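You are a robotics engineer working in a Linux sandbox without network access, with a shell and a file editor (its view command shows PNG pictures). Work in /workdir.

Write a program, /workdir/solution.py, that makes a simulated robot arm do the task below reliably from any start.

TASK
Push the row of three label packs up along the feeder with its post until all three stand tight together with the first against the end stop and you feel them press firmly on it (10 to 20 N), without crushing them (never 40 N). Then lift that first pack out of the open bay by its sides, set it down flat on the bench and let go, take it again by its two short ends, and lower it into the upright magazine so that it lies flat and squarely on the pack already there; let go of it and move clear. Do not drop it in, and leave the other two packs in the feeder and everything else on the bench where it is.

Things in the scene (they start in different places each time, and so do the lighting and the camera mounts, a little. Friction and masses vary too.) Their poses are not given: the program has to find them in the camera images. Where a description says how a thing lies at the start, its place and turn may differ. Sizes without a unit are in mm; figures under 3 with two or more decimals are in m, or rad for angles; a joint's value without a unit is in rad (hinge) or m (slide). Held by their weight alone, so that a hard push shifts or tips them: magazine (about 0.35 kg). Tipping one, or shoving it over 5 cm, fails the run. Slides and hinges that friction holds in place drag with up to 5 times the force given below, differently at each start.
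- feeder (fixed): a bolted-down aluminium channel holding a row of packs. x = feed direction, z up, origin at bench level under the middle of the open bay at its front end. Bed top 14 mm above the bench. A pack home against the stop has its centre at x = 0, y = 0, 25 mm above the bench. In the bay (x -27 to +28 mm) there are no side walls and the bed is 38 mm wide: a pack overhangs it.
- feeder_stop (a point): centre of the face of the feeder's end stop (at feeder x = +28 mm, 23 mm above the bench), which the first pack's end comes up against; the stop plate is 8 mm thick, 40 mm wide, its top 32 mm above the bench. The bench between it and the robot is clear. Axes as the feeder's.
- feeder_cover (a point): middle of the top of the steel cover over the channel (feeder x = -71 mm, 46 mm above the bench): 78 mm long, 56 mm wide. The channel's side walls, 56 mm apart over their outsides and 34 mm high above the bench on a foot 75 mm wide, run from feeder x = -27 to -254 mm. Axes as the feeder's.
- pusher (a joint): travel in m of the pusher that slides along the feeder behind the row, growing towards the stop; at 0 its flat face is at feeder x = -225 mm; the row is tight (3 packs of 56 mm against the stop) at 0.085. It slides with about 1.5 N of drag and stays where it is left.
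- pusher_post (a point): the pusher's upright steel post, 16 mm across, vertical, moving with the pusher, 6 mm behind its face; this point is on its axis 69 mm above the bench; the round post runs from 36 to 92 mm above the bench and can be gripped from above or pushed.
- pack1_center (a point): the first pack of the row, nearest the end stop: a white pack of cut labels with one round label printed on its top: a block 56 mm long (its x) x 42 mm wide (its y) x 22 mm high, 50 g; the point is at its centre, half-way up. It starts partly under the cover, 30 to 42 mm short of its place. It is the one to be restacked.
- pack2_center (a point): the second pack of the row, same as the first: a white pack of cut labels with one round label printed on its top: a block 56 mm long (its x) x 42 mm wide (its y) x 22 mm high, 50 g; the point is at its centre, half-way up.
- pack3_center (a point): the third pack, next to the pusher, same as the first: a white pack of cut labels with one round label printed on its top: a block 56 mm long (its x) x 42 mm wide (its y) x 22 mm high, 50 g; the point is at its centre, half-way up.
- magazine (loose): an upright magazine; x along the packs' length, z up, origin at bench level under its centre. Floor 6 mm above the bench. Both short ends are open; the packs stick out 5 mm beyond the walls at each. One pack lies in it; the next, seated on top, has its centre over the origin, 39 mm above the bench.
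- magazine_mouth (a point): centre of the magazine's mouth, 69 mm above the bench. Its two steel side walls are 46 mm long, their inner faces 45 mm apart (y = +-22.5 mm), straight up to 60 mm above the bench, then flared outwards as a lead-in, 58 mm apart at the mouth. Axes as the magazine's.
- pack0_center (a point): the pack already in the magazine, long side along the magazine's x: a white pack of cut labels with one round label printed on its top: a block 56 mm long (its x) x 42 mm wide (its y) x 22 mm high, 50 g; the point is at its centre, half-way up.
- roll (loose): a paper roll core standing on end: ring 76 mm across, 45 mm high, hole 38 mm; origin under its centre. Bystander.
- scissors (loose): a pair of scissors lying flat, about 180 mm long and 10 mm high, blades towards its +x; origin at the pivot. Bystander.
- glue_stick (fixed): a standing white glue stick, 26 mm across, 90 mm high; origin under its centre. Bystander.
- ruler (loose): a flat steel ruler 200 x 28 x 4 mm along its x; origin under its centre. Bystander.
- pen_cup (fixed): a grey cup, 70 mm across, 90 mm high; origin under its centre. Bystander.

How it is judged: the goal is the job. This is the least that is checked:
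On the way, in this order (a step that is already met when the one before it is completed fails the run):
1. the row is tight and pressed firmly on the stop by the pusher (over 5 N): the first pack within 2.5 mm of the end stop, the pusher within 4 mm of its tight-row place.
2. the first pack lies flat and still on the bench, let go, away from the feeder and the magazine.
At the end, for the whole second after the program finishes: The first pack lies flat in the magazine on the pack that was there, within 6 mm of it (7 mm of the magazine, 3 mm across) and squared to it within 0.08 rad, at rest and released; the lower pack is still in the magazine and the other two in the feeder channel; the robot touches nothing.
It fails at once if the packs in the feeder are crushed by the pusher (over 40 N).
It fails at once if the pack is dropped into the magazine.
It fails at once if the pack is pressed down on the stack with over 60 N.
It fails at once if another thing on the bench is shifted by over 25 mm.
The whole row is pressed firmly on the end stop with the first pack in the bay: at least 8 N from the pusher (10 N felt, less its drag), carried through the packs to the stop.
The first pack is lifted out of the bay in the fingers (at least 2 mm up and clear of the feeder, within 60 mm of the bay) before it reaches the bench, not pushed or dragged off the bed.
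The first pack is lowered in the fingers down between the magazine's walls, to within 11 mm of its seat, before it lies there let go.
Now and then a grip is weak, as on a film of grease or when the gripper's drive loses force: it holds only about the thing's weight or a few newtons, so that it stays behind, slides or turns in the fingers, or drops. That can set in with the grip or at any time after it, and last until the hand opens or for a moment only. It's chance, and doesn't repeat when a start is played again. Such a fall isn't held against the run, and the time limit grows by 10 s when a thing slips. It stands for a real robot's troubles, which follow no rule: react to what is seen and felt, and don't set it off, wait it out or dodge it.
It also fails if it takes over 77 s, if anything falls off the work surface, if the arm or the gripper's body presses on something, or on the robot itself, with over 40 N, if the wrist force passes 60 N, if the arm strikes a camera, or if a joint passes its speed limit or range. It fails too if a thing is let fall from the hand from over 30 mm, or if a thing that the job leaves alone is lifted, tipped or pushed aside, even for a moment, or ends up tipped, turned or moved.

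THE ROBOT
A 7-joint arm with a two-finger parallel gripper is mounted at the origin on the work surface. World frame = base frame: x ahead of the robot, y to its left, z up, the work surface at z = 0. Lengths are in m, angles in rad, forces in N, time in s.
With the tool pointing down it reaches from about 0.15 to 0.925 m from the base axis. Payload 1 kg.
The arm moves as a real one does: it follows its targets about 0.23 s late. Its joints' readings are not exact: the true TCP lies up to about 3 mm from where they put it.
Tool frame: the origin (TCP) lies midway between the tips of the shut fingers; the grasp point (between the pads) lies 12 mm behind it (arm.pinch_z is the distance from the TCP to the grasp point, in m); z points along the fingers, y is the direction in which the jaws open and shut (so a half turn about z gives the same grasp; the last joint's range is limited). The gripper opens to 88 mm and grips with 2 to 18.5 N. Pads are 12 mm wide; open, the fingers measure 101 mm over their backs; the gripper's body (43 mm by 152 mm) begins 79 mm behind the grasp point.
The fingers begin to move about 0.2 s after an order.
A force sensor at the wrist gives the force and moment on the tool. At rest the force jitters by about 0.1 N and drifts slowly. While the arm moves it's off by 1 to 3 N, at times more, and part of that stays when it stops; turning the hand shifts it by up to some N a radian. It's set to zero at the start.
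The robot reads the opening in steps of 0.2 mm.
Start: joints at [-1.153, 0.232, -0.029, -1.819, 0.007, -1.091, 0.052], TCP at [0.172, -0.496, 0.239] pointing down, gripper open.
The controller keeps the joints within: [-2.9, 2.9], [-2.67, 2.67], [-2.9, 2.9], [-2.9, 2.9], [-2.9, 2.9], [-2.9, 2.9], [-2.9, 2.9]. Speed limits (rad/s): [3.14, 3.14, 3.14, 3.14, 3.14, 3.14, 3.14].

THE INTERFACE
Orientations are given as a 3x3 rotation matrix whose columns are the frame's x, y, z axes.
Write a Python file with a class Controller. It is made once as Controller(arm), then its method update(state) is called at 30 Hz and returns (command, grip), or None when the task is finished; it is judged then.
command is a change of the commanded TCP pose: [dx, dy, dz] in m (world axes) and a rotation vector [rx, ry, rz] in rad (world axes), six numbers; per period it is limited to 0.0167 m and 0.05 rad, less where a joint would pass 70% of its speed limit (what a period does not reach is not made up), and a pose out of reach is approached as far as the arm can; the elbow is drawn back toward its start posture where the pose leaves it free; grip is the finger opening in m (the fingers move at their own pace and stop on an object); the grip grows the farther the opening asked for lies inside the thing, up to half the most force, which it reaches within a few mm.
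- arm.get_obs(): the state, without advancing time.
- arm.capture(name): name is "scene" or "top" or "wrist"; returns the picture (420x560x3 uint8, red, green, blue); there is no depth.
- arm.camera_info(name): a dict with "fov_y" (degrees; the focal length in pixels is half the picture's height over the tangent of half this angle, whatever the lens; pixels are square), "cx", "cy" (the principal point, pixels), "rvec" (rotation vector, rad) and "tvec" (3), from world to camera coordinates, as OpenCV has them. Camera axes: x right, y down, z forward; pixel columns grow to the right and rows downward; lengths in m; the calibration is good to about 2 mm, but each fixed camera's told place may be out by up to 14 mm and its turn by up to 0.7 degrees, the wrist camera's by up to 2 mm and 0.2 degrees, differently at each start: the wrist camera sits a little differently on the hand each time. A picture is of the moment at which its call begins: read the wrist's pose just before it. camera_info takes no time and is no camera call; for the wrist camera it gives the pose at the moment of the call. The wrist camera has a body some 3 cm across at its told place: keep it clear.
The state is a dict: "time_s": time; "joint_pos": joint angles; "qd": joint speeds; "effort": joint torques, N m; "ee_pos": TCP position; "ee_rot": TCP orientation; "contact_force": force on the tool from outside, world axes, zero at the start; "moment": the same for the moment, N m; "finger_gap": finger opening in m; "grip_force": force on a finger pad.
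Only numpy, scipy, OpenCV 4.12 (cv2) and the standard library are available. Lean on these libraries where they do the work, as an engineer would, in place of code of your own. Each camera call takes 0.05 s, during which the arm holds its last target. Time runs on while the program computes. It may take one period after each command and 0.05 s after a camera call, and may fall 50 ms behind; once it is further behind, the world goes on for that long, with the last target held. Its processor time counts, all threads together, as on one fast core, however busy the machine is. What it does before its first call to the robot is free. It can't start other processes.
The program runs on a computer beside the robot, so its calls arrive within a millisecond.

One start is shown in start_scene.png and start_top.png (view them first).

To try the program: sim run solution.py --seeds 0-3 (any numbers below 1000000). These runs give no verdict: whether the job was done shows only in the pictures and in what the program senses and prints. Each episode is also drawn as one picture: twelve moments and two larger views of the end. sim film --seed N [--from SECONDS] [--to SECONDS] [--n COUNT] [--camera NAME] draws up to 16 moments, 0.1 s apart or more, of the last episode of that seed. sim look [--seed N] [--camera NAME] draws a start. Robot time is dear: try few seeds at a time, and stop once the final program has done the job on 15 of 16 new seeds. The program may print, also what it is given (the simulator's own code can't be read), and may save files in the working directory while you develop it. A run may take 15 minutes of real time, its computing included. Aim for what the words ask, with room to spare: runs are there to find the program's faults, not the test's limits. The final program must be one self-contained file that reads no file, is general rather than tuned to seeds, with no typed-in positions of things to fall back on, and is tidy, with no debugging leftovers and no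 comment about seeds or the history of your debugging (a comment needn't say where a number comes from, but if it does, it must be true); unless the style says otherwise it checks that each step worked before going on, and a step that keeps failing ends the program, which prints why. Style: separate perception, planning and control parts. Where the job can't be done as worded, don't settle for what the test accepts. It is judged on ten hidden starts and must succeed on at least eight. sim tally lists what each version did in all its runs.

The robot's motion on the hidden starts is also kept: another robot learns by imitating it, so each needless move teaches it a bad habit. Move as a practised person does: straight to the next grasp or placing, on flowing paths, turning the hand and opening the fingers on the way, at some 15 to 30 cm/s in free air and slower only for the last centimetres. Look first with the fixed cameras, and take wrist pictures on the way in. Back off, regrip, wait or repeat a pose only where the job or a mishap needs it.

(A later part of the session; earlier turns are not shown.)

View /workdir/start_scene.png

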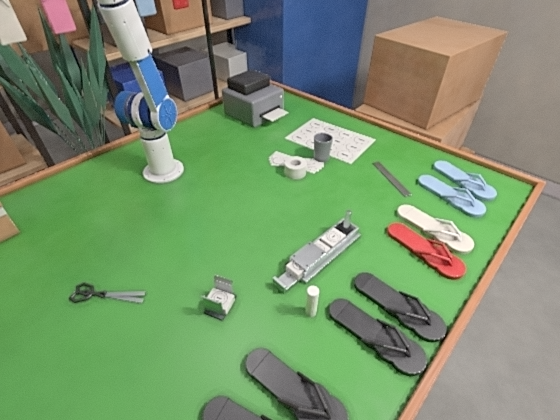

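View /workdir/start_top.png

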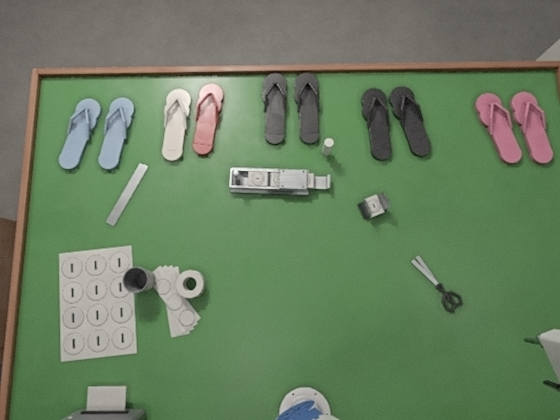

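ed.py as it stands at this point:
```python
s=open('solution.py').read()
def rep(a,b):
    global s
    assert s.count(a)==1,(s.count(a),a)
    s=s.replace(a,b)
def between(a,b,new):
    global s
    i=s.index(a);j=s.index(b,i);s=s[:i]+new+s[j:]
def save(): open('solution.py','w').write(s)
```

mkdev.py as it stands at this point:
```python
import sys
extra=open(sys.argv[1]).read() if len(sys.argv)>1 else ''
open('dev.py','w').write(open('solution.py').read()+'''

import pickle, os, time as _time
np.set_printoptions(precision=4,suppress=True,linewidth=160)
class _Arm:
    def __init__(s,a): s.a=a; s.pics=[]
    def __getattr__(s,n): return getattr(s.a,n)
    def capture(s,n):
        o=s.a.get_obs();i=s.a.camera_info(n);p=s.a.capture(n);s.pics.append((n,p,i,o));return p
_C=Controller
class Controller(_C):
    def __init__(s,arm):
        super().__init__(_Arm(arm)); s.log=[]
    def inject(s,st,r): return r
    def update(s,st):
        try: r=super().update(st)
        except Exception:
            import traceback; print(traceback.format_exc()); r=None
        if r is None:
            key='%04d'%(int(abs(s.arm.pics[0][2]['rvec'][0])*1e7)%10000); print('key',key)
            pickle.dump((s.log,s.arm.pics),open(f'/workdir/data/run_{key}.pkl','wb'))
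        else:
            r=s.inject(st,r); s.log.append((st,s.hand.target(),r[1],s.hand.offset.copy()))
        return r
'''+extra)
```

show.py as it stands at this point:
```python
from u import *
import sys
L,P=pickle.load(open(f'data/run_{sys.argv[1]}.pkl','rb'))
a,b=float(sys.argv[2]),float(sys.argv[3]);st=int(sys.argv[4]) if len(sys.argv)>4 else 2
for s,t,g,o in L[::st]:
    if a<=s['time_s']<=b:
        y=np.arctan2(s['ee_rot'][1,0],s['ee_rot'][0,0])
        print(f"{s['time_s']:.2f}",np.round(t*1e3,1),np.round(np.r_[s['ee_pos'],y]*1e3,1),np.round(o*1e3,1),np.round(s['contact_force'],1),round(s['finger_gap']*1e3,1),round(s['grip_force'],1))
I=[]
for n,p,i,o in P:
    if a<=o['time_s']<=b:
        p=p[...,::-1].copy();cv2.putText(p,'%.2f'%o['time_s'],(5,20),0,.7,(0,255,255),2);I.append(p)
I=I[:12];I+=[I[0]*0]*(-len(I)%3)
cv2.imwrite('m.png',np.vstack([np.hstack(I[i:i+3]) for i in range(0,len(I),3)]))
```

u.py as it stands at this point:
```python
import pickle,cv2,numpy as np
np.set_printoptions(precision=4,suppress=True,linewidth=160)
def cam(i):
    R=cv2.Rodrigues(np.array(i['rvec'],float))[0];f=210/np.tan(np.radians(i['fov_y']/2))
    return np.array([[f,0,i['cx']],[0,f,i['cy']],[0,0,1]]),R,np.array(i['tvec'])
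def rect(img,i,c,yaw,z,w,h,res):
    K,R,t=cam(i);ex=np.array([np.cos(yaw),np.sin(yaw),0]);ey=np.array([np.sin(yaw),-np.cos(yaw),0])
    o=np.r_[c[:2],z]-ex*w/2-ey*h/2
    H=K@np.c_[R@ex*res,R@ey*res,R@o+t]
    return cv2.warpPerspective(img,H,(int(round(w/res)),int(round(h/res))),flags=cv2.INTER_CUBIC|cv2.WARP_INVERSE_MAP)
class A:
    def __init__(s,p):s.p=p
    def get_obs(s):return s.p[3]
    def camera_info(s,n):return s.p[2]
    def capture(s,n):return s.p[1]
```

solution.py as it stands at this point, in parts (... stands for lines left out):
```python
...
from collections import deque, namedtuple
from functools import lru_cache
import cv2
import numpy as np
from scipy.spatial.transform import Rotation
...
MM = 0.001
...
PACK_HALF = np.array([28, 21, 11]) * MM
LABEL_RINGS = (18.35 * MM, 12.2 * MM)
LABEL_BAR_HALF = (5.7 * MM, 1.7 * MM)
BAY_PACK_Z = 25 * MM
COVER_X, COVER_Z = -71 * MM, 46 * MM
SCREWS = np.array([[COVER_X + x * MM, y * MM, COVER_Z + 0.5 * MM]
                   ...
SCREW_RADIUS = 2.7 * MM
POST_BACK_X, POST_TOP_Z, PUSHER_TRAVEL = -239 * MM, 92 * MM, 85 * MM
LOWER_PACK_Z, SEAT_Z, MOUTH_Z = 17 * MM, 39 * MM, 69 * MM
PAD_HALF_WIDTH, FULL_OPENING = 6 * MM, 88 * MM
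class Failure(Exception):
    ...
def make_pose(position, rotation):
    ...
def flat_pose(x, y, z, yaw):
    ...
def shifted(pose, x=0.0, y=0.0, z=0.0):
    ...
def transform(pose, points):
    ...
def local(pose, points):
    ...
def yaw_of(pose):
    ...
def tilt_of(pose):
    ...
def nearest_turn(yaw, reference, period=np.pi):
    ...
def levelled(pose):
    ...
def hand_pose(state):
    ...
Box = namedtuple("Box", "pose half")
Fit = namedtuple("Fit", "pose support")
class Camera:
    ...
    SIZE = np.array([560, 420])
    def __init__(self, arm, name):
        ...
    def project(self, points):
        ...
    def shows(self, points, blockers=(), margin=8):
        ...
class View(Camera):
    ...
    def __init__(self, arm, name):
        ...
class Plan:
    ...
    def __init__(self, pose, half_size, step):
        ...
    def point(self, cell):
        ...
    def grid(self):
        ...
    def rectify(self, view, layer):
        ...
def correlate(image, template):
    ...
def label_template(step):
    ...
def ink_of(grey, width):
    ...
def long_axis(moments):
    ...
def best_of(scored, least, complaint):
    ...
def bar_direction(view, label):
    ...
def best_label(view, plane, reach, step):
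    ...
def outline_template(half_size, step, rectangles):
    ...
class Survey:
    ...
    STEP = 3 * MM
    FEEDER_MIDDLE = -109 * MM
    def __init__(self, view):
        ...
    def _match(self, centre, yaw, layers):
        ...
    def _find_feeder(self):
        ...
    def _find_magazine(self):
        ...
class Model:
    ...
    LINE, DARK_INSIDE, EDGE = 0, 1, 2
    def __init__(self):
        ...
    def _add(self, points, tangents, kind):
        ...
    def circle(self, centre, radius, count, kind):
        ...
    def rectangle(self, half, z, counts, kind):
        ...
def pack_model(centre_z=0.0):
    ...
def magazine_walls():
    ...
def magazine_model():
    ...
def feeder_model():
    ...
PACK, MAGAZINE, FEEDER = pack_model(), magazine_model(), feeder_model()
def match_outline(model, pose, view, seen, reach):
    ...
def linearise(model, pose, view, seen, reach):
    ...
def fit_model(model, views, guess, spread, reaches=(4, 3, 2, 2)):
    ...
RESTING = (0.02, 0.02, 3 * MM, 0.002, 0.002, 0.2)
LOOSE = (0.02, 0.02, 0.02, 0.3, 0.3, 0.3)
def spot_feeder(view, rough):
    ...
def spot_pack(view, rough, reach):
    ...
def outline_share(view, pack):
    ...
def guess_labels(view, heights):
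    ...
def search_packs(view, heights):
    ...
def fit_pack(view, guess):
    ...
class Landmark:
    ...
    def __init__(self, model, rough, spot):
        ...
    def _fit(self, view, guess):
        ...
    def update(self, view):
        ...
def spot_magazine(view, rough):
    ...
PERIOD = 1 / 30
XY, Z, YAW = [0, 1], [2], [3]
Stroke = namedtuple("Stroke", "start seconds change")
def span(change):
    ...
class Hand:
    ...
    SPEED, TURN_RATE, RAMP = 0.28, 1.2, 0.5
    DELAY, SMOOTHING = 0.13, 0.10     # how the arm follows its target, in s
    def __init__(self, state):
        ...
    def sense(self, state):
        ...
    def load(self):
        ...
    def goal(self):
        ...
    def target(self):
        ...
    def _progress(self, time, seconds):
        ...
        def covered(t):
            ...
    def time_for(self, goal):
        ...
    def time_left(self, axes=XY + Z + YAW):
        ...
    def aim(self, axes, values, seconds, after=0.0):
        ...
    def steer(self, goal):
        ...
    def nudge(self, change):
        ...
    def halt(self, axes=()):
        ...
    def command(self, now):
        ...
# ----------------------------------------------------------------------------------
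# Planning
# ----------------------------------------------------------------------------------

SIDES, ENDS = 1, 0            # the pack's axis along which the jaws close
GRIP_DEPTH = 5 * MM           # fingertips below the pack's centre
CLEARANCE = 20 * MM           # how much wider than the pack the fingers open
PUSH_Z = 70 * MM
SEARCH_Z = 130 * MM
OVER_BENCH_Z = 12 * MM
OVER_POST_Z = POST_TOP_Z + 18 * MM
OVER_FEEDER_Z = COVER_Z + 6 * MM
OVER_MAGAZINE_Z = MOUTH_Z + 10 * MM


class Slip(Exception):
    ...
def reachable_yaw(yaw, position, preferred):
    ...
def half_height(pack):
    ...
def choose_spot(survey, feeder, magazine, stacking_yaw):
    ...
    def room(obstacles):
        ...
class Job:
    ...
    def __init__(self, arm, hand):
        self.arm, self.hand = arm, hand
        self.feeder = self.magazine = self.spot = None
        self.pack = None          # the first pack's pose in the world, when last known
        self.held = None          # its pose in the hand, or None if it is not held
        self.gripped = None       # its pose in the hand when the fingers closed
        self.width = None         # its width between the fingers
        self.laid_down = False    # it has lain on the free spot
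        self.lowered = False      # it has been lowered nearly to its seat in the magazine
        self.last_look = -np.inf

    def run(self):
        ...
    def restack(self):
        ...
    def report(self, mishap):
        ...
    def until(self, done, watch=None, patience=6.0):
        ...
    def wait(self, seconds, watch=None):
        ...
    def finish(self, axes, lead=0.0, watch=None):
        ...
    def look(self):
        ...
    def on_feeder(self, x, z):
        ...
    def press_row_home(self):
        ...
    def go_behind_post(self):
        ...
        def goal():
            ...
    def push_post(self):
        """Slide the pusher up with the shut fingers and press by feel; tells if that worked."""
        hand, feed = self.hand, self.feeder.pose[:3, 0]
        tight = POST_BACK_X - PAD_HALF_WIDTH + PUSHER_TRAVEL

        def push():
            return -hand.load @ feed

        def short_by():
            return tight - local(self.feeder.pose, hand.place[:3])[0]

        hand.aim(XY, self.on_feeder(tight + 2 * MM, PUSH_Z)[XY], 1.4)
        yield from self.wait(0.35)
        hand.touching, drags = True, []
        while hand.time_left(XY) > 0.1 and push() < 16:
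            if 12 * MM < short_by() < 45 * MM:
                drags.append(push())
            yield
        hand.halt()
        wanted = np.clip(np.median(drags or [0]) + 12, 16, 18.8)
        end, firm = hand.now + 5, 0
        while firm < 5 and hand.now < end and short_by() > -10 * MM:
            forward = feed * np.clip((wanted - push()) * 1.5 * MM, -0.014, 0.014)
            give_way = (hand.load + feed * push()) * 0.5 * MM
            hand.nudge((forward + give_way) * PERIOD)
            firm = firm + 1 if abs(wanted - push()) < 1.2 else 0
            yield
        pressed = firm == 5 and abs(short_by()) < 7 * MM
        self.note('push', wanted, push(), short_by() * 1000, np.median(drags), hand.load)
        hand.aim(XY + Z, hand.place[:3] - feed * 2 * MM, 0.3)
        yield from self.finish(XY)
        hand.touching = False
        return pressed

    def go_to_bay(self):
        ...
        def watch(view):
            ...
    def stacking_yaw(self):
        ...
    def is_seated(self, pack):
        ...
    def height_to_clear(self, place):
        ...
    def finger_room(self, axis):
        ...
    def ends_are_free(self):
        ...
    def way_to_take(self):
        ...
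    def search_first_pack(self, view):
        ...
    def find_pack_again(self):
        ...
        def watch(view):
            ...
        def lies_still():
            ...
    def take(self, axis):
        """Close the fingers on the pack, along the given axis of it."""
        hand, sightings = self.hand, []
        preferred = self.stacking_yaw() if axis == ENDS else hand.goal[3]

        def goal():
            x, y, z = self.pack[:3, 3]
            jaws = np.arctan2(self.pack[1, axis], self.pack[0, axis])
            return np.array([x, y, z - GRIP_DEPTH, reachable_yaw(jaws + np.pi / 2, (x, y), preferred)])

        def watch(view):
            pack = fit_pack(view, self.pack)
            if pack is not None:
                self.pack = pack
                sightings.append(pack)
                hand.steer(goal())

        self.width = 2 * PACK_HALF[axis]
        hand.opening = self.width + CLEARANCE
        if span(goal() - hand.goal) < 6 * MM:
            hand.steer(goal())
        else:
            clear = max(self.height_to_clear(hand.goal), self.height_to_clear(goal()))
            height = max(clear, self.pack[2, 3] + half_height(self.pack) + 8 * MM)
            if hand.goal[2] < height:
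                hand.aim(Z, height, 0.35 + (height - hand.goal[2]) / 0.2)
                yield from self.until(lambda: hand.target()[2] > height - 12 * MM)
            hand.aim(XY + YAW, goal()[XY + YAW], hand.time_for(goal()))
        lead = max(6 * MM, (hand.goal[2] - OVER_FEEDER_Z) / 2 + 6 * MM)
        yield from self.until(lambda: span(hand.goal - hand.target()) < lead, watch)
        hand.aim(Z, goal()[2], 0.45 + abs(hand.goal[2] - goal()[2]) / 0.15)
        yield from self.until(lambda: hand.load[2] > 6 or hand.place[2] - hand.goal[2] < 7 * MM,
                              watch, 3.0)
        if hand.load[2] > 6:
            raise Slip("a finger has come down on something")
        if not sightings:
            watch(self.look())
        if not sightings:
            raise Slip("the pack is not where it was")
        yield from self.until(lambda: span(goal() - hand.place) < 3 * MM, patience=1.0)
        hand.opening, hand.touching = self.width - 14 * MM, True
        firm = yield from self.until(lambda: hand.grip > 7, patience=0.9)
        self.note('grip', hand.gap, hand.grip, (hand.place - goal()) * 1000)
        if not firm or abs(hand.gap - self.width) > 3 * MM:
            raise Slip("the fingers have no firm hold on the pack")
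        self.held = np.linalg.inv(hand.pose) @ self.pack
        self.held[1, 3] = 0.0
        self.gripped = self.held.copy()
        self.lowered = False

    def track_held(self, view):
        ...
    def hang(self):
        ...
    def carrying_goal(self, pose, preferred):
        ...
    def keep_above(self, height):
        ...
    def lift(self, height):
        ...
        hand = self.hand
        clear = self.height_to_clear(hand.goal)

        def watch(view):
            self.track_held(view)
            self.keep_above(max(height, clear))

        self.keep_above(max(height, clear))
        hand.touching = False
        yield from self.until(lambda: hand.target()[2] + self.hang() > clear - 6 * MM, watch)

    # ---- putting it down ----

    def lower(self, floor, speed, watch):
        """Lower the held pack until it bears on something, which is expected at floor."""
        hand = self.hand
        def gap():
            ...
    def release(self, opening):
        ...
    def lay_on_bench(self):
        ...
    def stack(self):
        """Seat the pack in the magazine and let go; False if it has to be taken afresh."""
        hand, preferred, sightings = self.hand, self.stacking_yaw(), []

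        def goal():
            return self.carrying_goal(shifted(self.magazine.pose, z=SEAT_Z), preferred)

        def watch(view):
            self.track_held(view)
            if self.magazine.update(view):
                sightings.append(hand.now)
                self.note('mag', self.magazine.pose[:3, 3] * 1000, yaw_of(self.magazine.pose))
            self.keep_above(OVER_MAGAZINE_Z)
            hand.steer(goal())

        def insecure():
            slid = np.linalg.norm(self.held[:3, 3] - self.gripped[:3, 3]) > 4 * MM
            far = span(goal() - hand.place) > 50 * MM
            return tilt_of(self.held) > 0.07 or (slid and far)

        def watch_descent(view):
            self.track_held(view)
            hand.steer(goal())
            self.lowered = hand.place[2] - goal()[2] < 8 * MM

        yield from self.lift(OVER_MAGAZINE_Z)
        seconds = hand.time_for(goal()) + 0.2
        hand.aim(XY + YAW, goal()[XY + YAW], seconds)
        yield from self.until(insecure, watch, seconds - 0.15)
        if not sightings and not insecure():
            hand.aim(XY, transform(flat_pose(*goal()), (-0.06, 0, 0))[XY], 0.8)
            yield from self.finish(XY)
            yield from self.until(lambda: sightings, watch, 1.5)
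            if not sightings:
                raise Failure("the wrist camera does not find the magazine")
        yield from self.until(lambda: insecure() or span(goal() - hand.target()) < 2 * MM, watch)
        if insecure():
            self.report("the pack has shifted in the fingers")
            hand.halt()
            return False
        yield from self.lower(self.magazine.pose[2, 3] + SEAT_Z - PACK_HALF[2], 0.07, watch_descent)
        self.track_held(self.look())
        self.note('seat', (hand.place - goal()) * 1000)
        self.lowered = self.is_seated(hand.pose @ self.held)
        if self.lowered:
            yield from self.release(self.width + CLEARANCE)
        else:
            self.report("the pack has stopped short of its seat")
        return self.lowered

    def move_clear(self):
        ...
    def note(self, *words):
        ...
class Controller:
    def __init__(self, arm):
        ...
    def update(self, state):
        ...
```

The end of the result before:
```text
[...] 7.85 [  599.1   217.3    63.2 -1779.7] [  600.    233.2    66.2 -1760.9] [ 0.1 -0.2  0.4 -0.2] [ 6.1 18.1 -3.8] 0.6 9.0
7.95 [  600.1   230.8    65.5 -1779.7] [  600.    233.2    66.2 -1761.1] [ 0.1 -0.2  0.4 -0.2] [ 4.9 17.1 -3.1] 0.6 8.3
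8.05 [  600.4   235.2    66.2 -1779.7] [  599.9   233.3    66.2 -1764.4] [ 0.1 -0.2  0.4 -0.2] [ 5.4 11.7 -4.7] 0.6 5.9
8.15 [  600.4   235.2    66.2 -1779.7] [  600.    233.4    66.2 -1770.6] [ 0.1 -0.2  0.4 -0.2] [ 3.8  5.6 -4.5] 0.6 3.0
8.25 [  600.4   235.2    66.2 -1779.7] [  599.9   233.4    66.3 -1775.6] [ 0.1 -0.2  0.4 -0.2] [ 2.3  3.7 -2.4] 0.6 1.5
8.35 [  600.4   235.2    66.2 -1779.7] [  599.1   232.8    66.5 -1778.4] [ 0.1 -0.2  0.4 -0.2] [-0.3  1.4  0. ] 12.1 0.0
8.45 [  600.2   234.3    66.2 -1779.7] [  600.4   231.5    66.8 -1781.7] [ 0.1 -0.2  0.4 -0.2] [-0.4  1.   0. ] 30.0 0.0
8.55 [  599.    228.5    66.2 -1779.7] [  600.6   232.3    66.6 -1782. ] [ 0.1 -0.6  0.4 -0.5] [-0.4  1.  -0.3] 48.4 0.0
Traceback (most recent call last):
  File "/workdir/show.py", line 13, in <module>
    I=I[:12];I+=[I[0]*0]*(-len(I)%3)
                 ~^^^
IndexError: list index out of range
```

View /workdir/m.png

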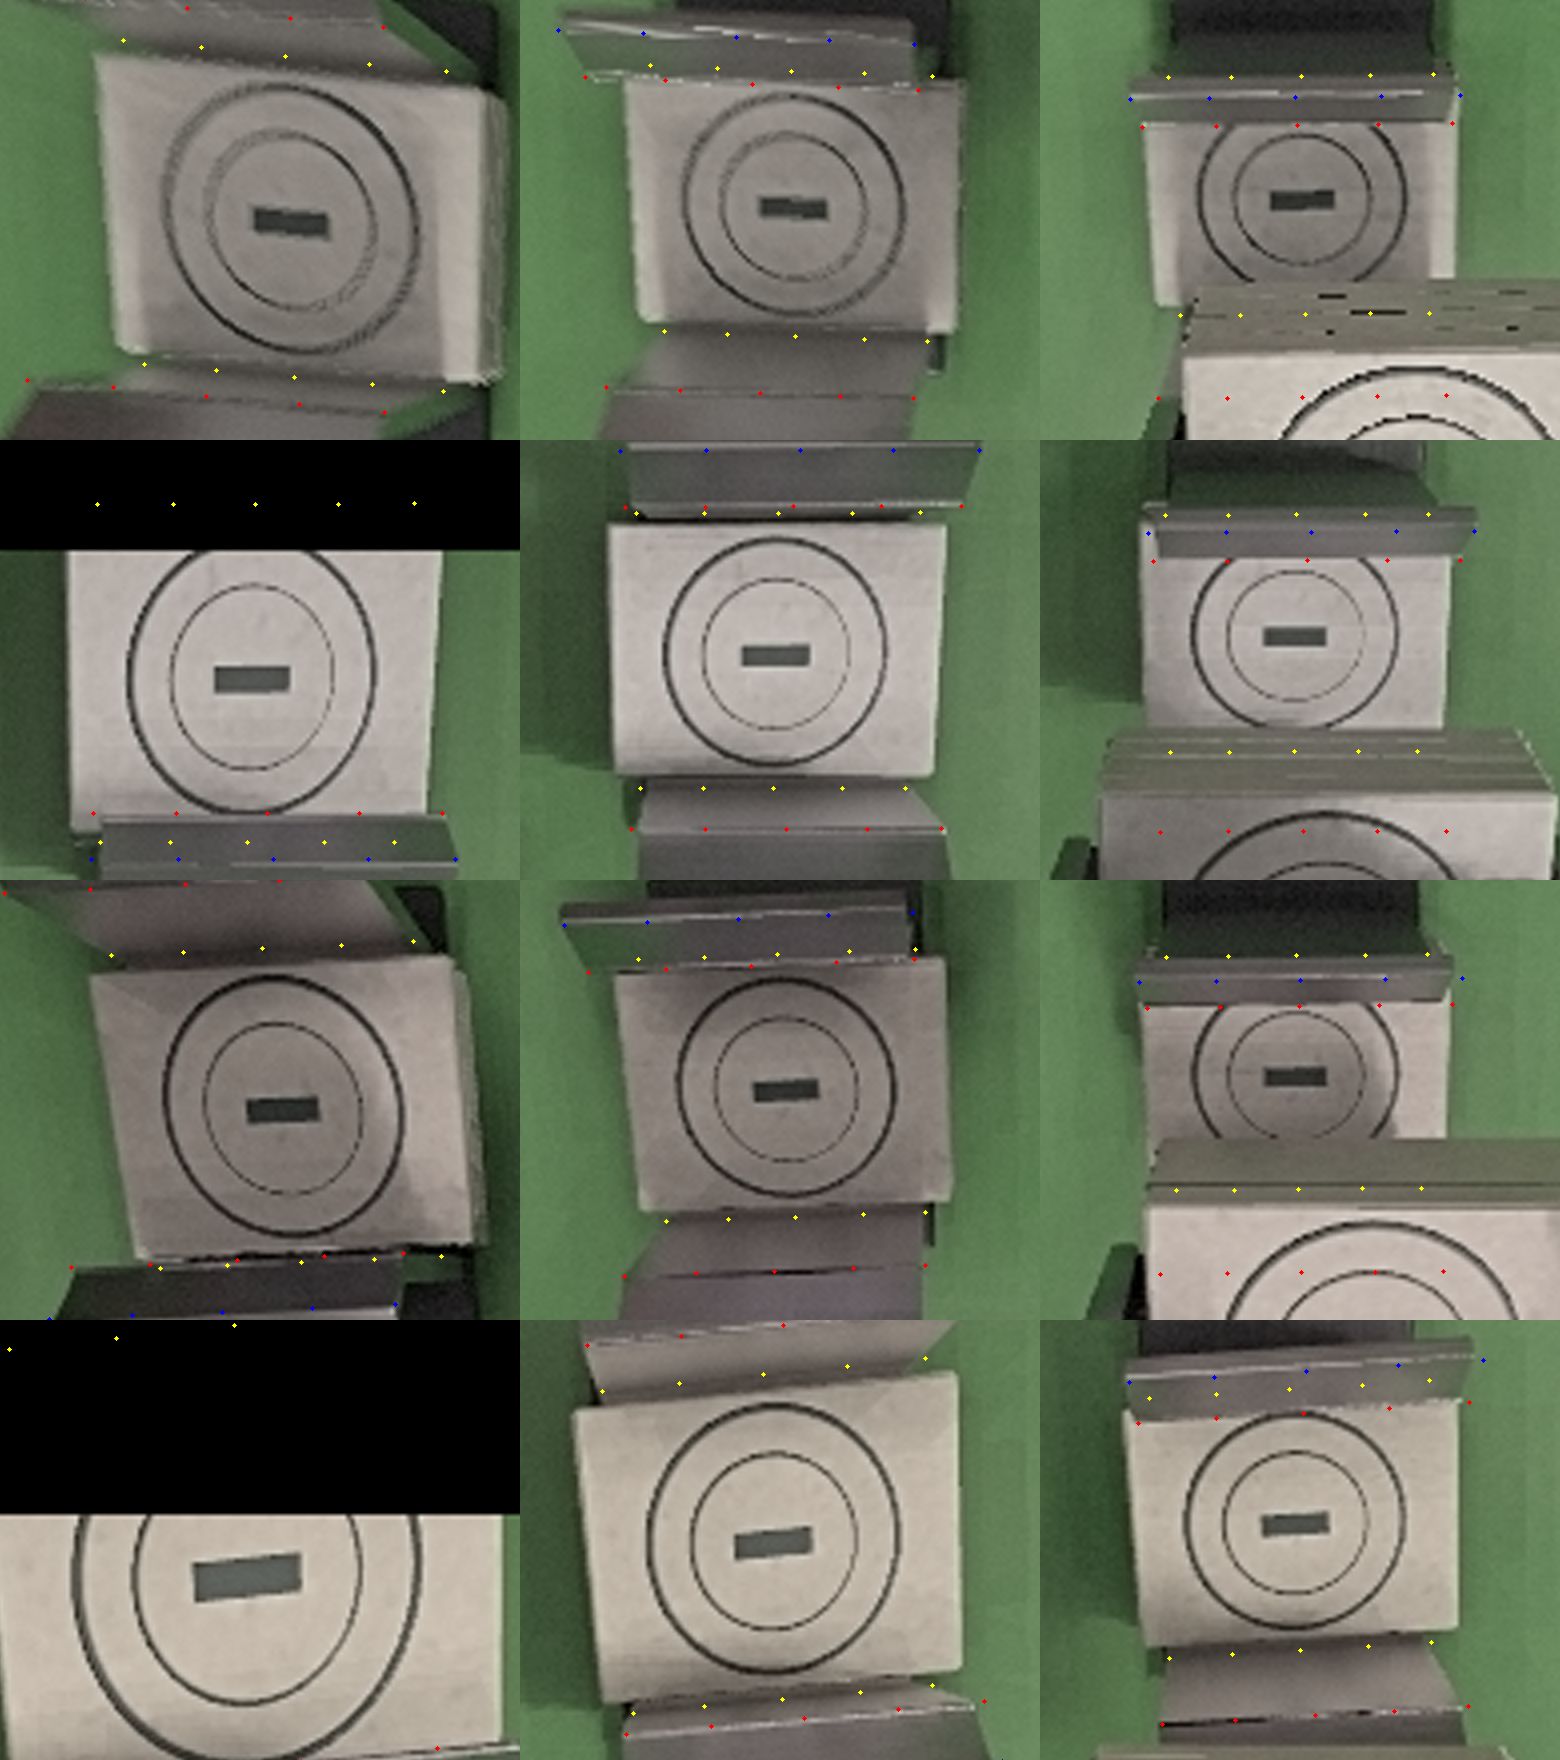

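```bash
cd /workdir; python3 - <<'E'
from ed import *
rep('''            forward = feed * np.clip((wanted - push()) * 1.5 * MM, -0.014, 0.014)
''','''            # The arm yields like a spring: scale its present deflection up to the wanted force.
            deflection = max(MM, (hand.expected + hand.offset - hand.place)[:3] @ feed)
            ordered = (hand.target() - hand.place)[:3] @ feed
            missing = deflection * wanted / max(push(), 2) - ordered
            forward = feed * np.clip(missing / 0.25, -0.02, 0.02)
''')
rep("tight + 2 * MM","tight + 3 * MM")
rep('''        self.keep_above(max(height, clear))
        hand.touching = False
        yield from self.until(lambda: hand.target()[2] + self.hang() > clear - 6 * MM, watch)
''','''        def gave_way():
            return hand.grip < WEAK_GRIP and hand.place[2] < self.gripped_at + 3 * MM

        self.keep_above(max(height, clear))
        hand.touching = False
        yield from self.until(lambda: gave_way() or hand.target()[2] + self.hang() > clear - 6 * MM,
                              watch)
        if gave_way():
            hand.halt(Z)
            yield from self.wait(0.2)
            raise Slip("the grip has given way")
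''')
rep('''        self.gripped = self.held.copy()
''','''        self.gripped, self.gripped_at = self.held.copy(), hand.place[2]
''')
rep('''        self.width = None  ''','''        self.gripped_at = None    # the hand's height when the fingers closed
        self.width = None  ''')
rep("return tilt_of(self.held) > 0.07 or (slid and far)","return tilt_of(self.held) > 0.07 or (far and (slid or hand.grip < WEAK_GRIP))")
rep("PUSH_Z = 70 * MM\n","FIRM_GRIP, WEAK_GRIP = 7.0, 3.0\nPUSH_Z = 70 * MM\n")
rep("hand.grip > 7,","hand.grip > FIRM_GRIP,")
rep('self.report("the pack has shifted in the fingers")','self.report("the pack is not held securely")')
save()
E
cat > inj.py <<'E'

# staged drops: each entry fires once, in order
PLAN=__PLAN__
def _inject(s,st,r):
    job=s.steps.gi_frame.f_locals['self']
    if not hasattr(s,'plan'): s.plan=list(PLAN); s.until=-1
    t=st['time_s']
    if s.plan and job.held is not None and t>s.until+1:
        p=s.hand.target()
        dm=np.linalg.norm(p[:2]-job.magazine.pose[:2,3])*1e3; db=np.linalg.norm(p[:2]-job.feeder.pose[:2,3])*1e3
        q=s.hand.place; am=np.linalg.norm(q[:2]-job.magazine.pose[:2,3])*1e3; ab=np.linalg.norm(q[:2]-job.feeder.pose[:2,3])*1e3
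        ends=job.width>.05; z=p[2]*1e3
        if eval(s.plan[0]):
            print('%.2f INJECT'%t,s.plan.pop(0)); s.until=t+.25; s.w=job.width
    return (r[0],s.w+.002) if t<s.until else r
Controller.inject=_inject
E
mk(){ sed "s/__PLAN__/$1/" inj.py > /tmp/i.py; python3 mkdev.py /tmp/i.py; }
mk "['not ends and db>22','ends and dm<75','ends and dm<3 and z<75']"; sim run dev.py --seeds 8 | grep -v "held True"
mk "['not ends and db>80','ends and dm<22']"; sim run dev.py --seeds 9 | grep -v "held True"
```

```text
seed 8: ran (21.53 s)
  peaks (forces smoothed over 0.04 s; joint_speed as a share of its limit): {'wrist_N': 17.53, 'joint_speed': 0.43}
  printed:
    6.77 push 17.8092 17.0603 -2.5631 5.8092 [-3.1922 16.7776 -0.0354]
    8.07 bay False
    8.35 bay [ 1.6105 -0.0605  1.7792]
    9.65 grip 0.0419 9.2569 [-0.4038 -0.459   0.7639  1.5542]
    10.58 INJECT not ends and db>22
    11.07 held False [-0.3046  1.2847  4.6771] 0.006 0.0027 0.0
    11.2 s: the pack has left the fingers
    Giving up: the pack cannot be found lying with its label up
    key 2601
seed 8 drawn, picture: /workdir/pics/film_11_8.png
1 run
seed 9: ran (29.92 s)
  peaks (forces smoothed over 0.04 s; joint_speed as a share of its limit): {'wrist_N': 18.3, 'joint_speed': 0.42}
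  printed:
    6.70 push 18.8 18.1695 -1.7898 7.9506 [-3.4288 17.8686  0.9429]
    8.00 bay False
    8.28 bay [ 0.2781 -0.1986  0.7179]
    9.58 grip 0.0419 9.2519 [ 0.3099 -0.3603  0.6405 -0.6093]
    10.90 INJECT not ends and db>80
    11.28 held False [-0.4425 -0.1372  4.7664] -0.0014 0.0015 0.0
    11.4 s: the pack has left the fingers
    12.10 found [ 543.4629 -121.6541   11.0018] -0.6147 0.0064
    13.88 grip 0.0419 9.2519 [ 0.3216 -0.1184  0.4597  0.1311]
    15.07 lower 1.154 [0.1287 1.6894 3.1956]
    18.10 grip 0.0559 9.2528 [-0.0974 -0.1968 -0.57    0.0285]
    18.38 mag [ 625.9214 -208.2566   -0.1624] -0.178
    18.67 mag [ 626.5642 -208.2148   -0.5378] -0.1782
    18.95 mag [ 627.3581 -208.1978   -1.4189] -0.1767
    19.13 INJECT ends and dm<22
    19.23 mag [ 627.4897 -208.3704   -1.303 ] -0.175
    19.52 held False [-0.2705 -0.194   5.7249] 1.5745 0.0032 0.0
    19.7 s: the pack has left the fingers
    Giving up: the pack cannot be found lying with its label up
    key 7323
seed 9 drawn, picture: /workdir/pics/film_12_9.png
1 run
```

```bash
cd /workdir; python3 show.py 2601 11 14.5 100 >/dev/null; cp m.png z.png; python3 show.py 7323 19.4 23 100 >/dev/null
```

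View /workdir/z.png

View /workdir/m.png

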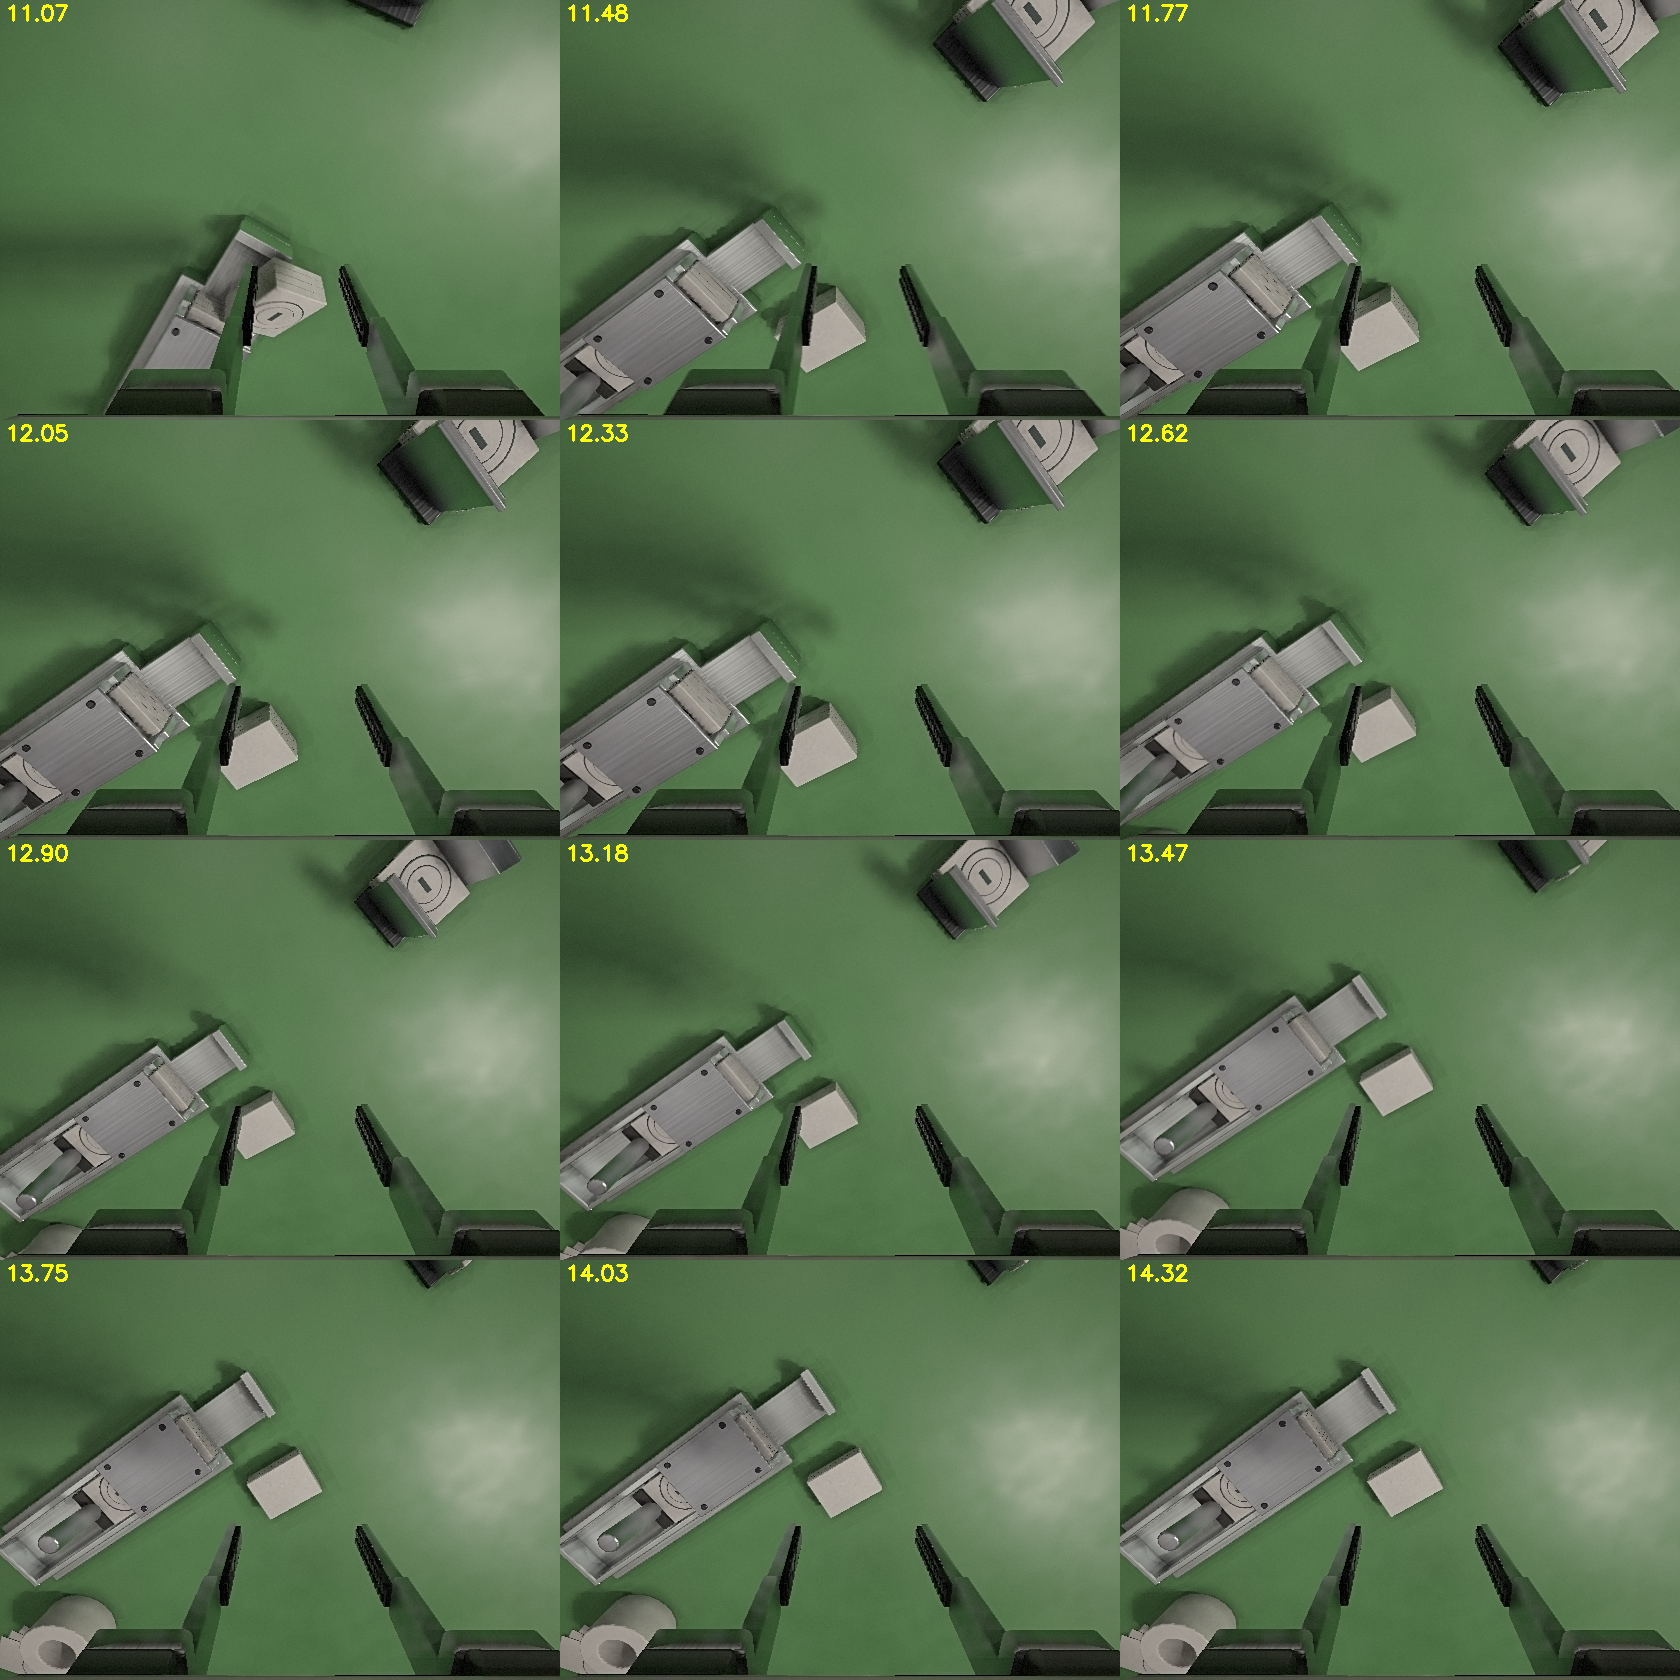

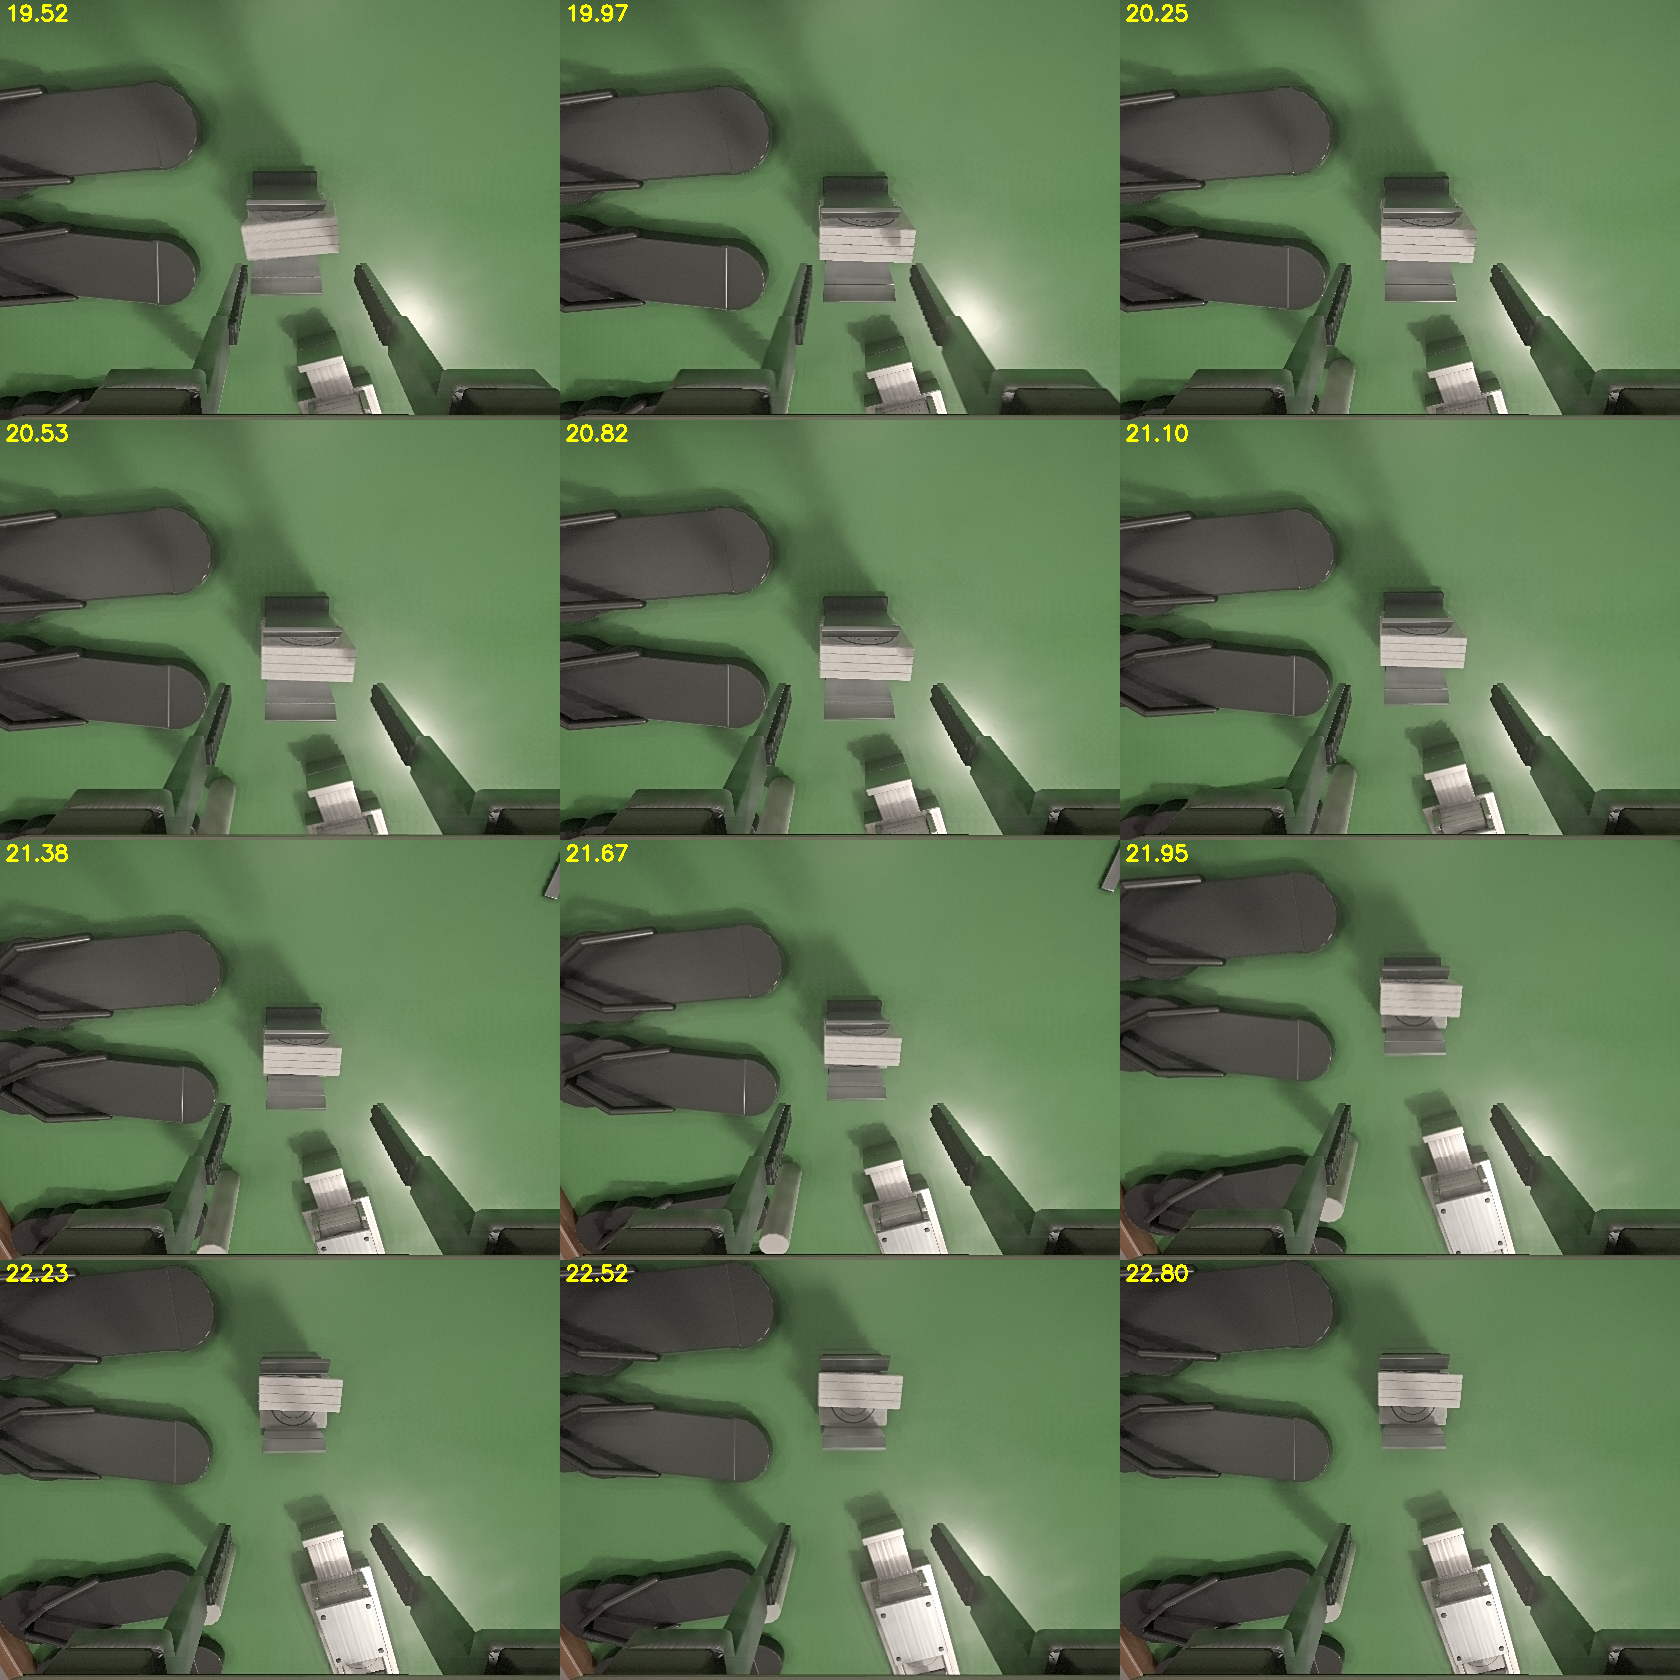

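```bash
cd /workdir; cat > t7.py <<'E'
from u import *
from solution import *
for key in ['0003','8190','7105','8489','2918','2601','7323']:
    L,P=pickle.load(open(f'data/run_{key}.pkl','rb'))
    tg=next(l[0]['time_s'] for l in L if l[0]['grip_force']>7 and l[0]['finger_gap']>.03)
    S=Survey(View(A(P[0]),'top'));F=Landmark(FEEDER,S.feeder,spot_feeder);print(key);allv=[]
    for p in P[1:]:
        t=p[3]['time_s']
        if t>tg:break
        v=View(A(p),'wrist')
        n=v.shows(transform(F.pose,SCREWS)).sum()
        if n>=2 and (F.views or n==4) and F.update(v):
            allv.append(v)
            f=fit_model(FEEDER,[v],F.pose,RESTING);s=''
            if t>5:
                k=fit_pack(v,shifted(F.pose,z=.025))
                if k is not None:s=f'pack-vs-multi {local(shifted(F.pose,z=.025),k[:3,3])*1e3} vs-single {local(shifted(f.pose,z=.025),k[:3,3])*1e3} z {k[2,3]*1e3-25:.1f}'
            print('  %.2f'%t,n,'handx %.0f'%(local(F.pose,v.hand[:3,3])[0]*1e3),f.pose[:3,3]*1e3,F.pose[:3,3]*1e3,s)
    print('  all',fit_model(FEEDER,allv,F.pose,RESTING).pose[:3,3]*1e3)
E
python3 t7.py
```

```text
0003
  2.68 4 handx 40 [526.9392  45.1301  -3.9542] [526.9094  45.0119  -3.8117] 
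  2.93 4 handx -24 [526.7894  44.7597  -3.4205] [526.831   44.8835  -3.6193] 
  8.43 4 handx -75 [526.2075  41.8724  -1.9647] [526.0681  42.4368  -0.8929] 
  8.72 2 handx -16 [526.2448  42.7854  -1.6963] [526.3036  43.079   -2.1376] pack-vs-multi [0.3499 0.2048 1.199 ] vs-single [0.0488 0.2019 0.7578] z -0.9
  9.00 2 handx -5 [526.329   43.0438  -1.3173] [526.2252  42.2109  -0.8146] pack-vs-multi [-0.8322  0.1141 -0.0128] vs-single [0.0023 0.1848 0.4899] z -0.8
  9.28 2 handx -1 [526.3472  43.0063  -1.745 ] [526.301   42.8579  -1.5184] pack-vs-multi [-0.0452  0.1793  0.5434] vs-single [0.1079 0.1654 0.7701] z -1.0
  all [526.4675  43.4037  -2.127 ]
8190
  2.82 4 handx 45 [567.7666  77.4332  -3.9323] [567.7067  77.3628  -3.8154] 
  3.07 4 handx -21 [567.9624  77.2074  -3.9727] [567.726   77.1475  -3.6499] 
  3.32 4 handx -88 [567.9677  77.1206  -4.2026] [567.7394  77.0703  -3.6363] 
  3.57 4 handx -156 [568.1347  76.8352  -3.9305] [567.893   76.9349  -3.6295] 
  9.05 4 handx -103 [567.9957  76.7904  -3.7195] [567.9896  76.8819  -3.812 ] pack-vs-multi [ 0.1402 -0.06    1.3288] vs-single [ 0.0516 -0.0868  1.2364] z -2.5
  9.33 2 handx -34 [567.8067  76.8435  -3.4355] [567.9138  76.8188  -3.5587] pack-vs-multi [ 0.229  -0.2005  0.9396] vs-single [ 0.23   -0.0909  0.8165] z -2.6
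  9.62 2 handx -4 [567.4474  77.0019  -3.6265] [567.7787  76.7567  -3.403 ] pack-vs-multi [ 0.2189 -0.1561  0.8157] vs-single [0.3873 0.2208 1.0391] z -2.6
  all [567.808   76.9091  -3.575 ]
7105
  2.92 4 handx 34 [472.2358 140.3829  -3.6452] [472.213  140.3483  -3.587 ] 
  3.17 4 handx -31 [472.097  139.9145  -3.0671] [472.0825 139.9367  -3.0566] 
  3.42 4 handx -100 [471.9996 139.9391  -3.0683] [472.04   139.906   -2.9963] 
  3.67 4 handx -168 [472.0064 139.7951  -3.2015] [471.9973 139.853   -2.8989] 
  8.12 4 handx -104 [471.8739 139.9683  -2.936 ] [471.9165 139.8905  -2.8353] pack-vs-multi [-0.0294  0.0286  1.4116] vs-single [0.0412 0.0783 1.5124] z -1.4
  8.40 2 handx -36 [471.7588 140.2058  -3.1161] [471.8861 139.8921  -2.7214] pack-vs-multi [0.1399 0.0674 1.1111] vs-single [0.4408 0.2294 1.5057] z -1.6
  8.68 2 handx -5 [471.8182 140.3044  -2.9979] [471.8648 139.9039  -2.6103] pack-vs-multi [0.2793 0.0917 1.0734] vs-single [0.6705 0.1843 1.4611] z -1.5
  all [471.8817 139.833   -2.6431]
8489
  1.90 4 handx 101 [ 560.1253 -107.6322   -0.8373] [ 560.0851 -107.7056   -0.7417] 
  2.15 4 handx 43 [ 560.0093 -107.8345   -0.8375] [ 559.8678 -107.9941   -0.5103] 
  2.40 4 handx -19 [ 559.7093 -108.2812   -0.4538] [ 559.5463 -108.3823   -0.0579] 
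  2.65 4 handx -81 [ 559.8321 -108.3879   -0.8177] [ 559.5138 -108.4889   -0.0538] 
  2.90 4 handx -144 [ 559.8902 -108.5639   -0.8811] [ 559.7095 -108.4979   -0.3196] 
  7.88 4 handx -103 [ 559.8125 -108.5178   -0.7584] [ 559.8277 -108.52     -0.68  ] pack-vs-multi [0.0013 0.0689 1.4499] vs-single [-0.0002  0.0817  1.5282] z 0.8
  8.17 2 handx -35 [ 559.7854 -108.3952   -0.509 ] [ 559.8065 -108.5829   -0.4341] pack-vs-multi [0.1093 0.0416 1.1019] vs-single [0.2949 0.0748 1.1768] z 0.7
  8.45 2 handx -5 [ 559.7343 -108.3507   -0.4797] [ 559.7938 -108.6354   -0.2356] pack-vs-multi [0.2217 0.0638 1.0925] vs-single [0.5004 0.1422 1.3366] z 0.9
  all [ 559.7441 -108.517    -0.2705]
2918
  3.03 4 handx 45 [582.2244 132.6138  -1.9775] [582.2126 132.5733  -1.9225] 
  3.28 4 handx -20 [582.3888 132.2868  -1.6234] [582.29   132.381   -1.7313] 
  3.53 4 handx -86 [582.7002 132.2233  -2.0713] [582.3446 132.2196  -1.5971] 
  3.78 4 handx -153 [582.9252 132.0358  -2.243 ] [582.5672 132.1361  -1.6569] 
  8.90 4 handx -102 [582.7154 131.9016  -1.8649] [582.7687 132.0672  -2.0941] pack-vs-multi [0.1887 0.1656 1.4025] vs-single [0.0107 0.1946 1.1733] z -0.7
  9.18 2 handx -34 [582.5534 132.143   -1.9988] [582.6778 132.0107  -1.9459] pack-vs-multi [0.2952 0.0247 1.2888] vs-single [0.4084 0.1667 1.3417] z -0.7
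  9.47 2 handx -4 [582.441  132.2531  -1.8421] [582.5625 131.8567  -1.5217] pack-vs-multi [0.2445 0.0558 0.9644] vs-single [0.619  0.2311 1.2848] z -0.6
  all [582.5519 132.1167  -1.8057]
2601
  2.33 4 handx 57 [512.2438  37.811   -1.875 ] [512.2239  37.7739  -1.834 ] 
  2.58 4 handx -1 [512.1208  38.1566  -2.6791] [512.004   37.716   -1.8919] 
  2.83 4 handx -62 [512.7527  38.5635  -3.6695] [512.1971  38.0004  -2.2985] 
  8.35 2 handx -34 [511.6561  36.4029  -1.7643] [511.7999  37.3303  -1.8468] pack-vs-multi [ 1.6105 -0.0605  1.7792] vs-single [0.7124 0.2131 1.6967] z -0.1
  8.63 2 handx -5 [511.6976  36.9404  -1.3939] [511.7062  37.1241  -1.8667] pack-vs-multi [0.7666 0.1638 1.7846] vs-single [0.5837 0.1987 1.3119] z -0.1
  8.92 2 handx -1 [511.7373  37.0654  -1.7065] [511.7681  36.2869  -0.8443] pack-vs-multi [-0.1376  0.2544  0.4181] vs-single [0.6366 0.1786 1.2803] z -0.4
  all [511.7979  37.2666  -1.6786]
7323
  2.12 4 handx 49 [615.3149 -47.6892  -3.3645] [615.271  -47.7564  -3.2842] 
  2.37 4 handx -3 [615.1637 -48.0046  -3.1873] [615.1412 -47.9837  -3.0843] 
  2.62 4 handx -56 [615.2101 -48.2621  -3.0488] [614.9816 -48.2312  -2.8258] 
  2.87 4 handx -110 [615.1006 -48.2837  -3.0587] [615.089  -48.1945  -3.0159] 
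  8.00 4 handx -103 [614.2062 -50.6481  -2.4244] [614.4244 -49.8672  -1.3982] 
  8.57 2 handx -5 [614.2021 -49.6728  -1.1701] [614.3316 -49.5009  -1.419 ] pack-vs-multi [ 0.2743 -0.0835  1.1094] vs-single [0.1201 0.0688 0.8605] z -0.3
  8.85 2 handx -1 [614.24   -49.6519  -1.3828] [614.3568 -50.1025  -0.8114] pack-vs-multi [-0.4256 -0.0284  0.094 ] vs-single [0.0352 0.0262 0.6654] z -0.7
  all [614.3099 -49.3232  -1.5527]
```

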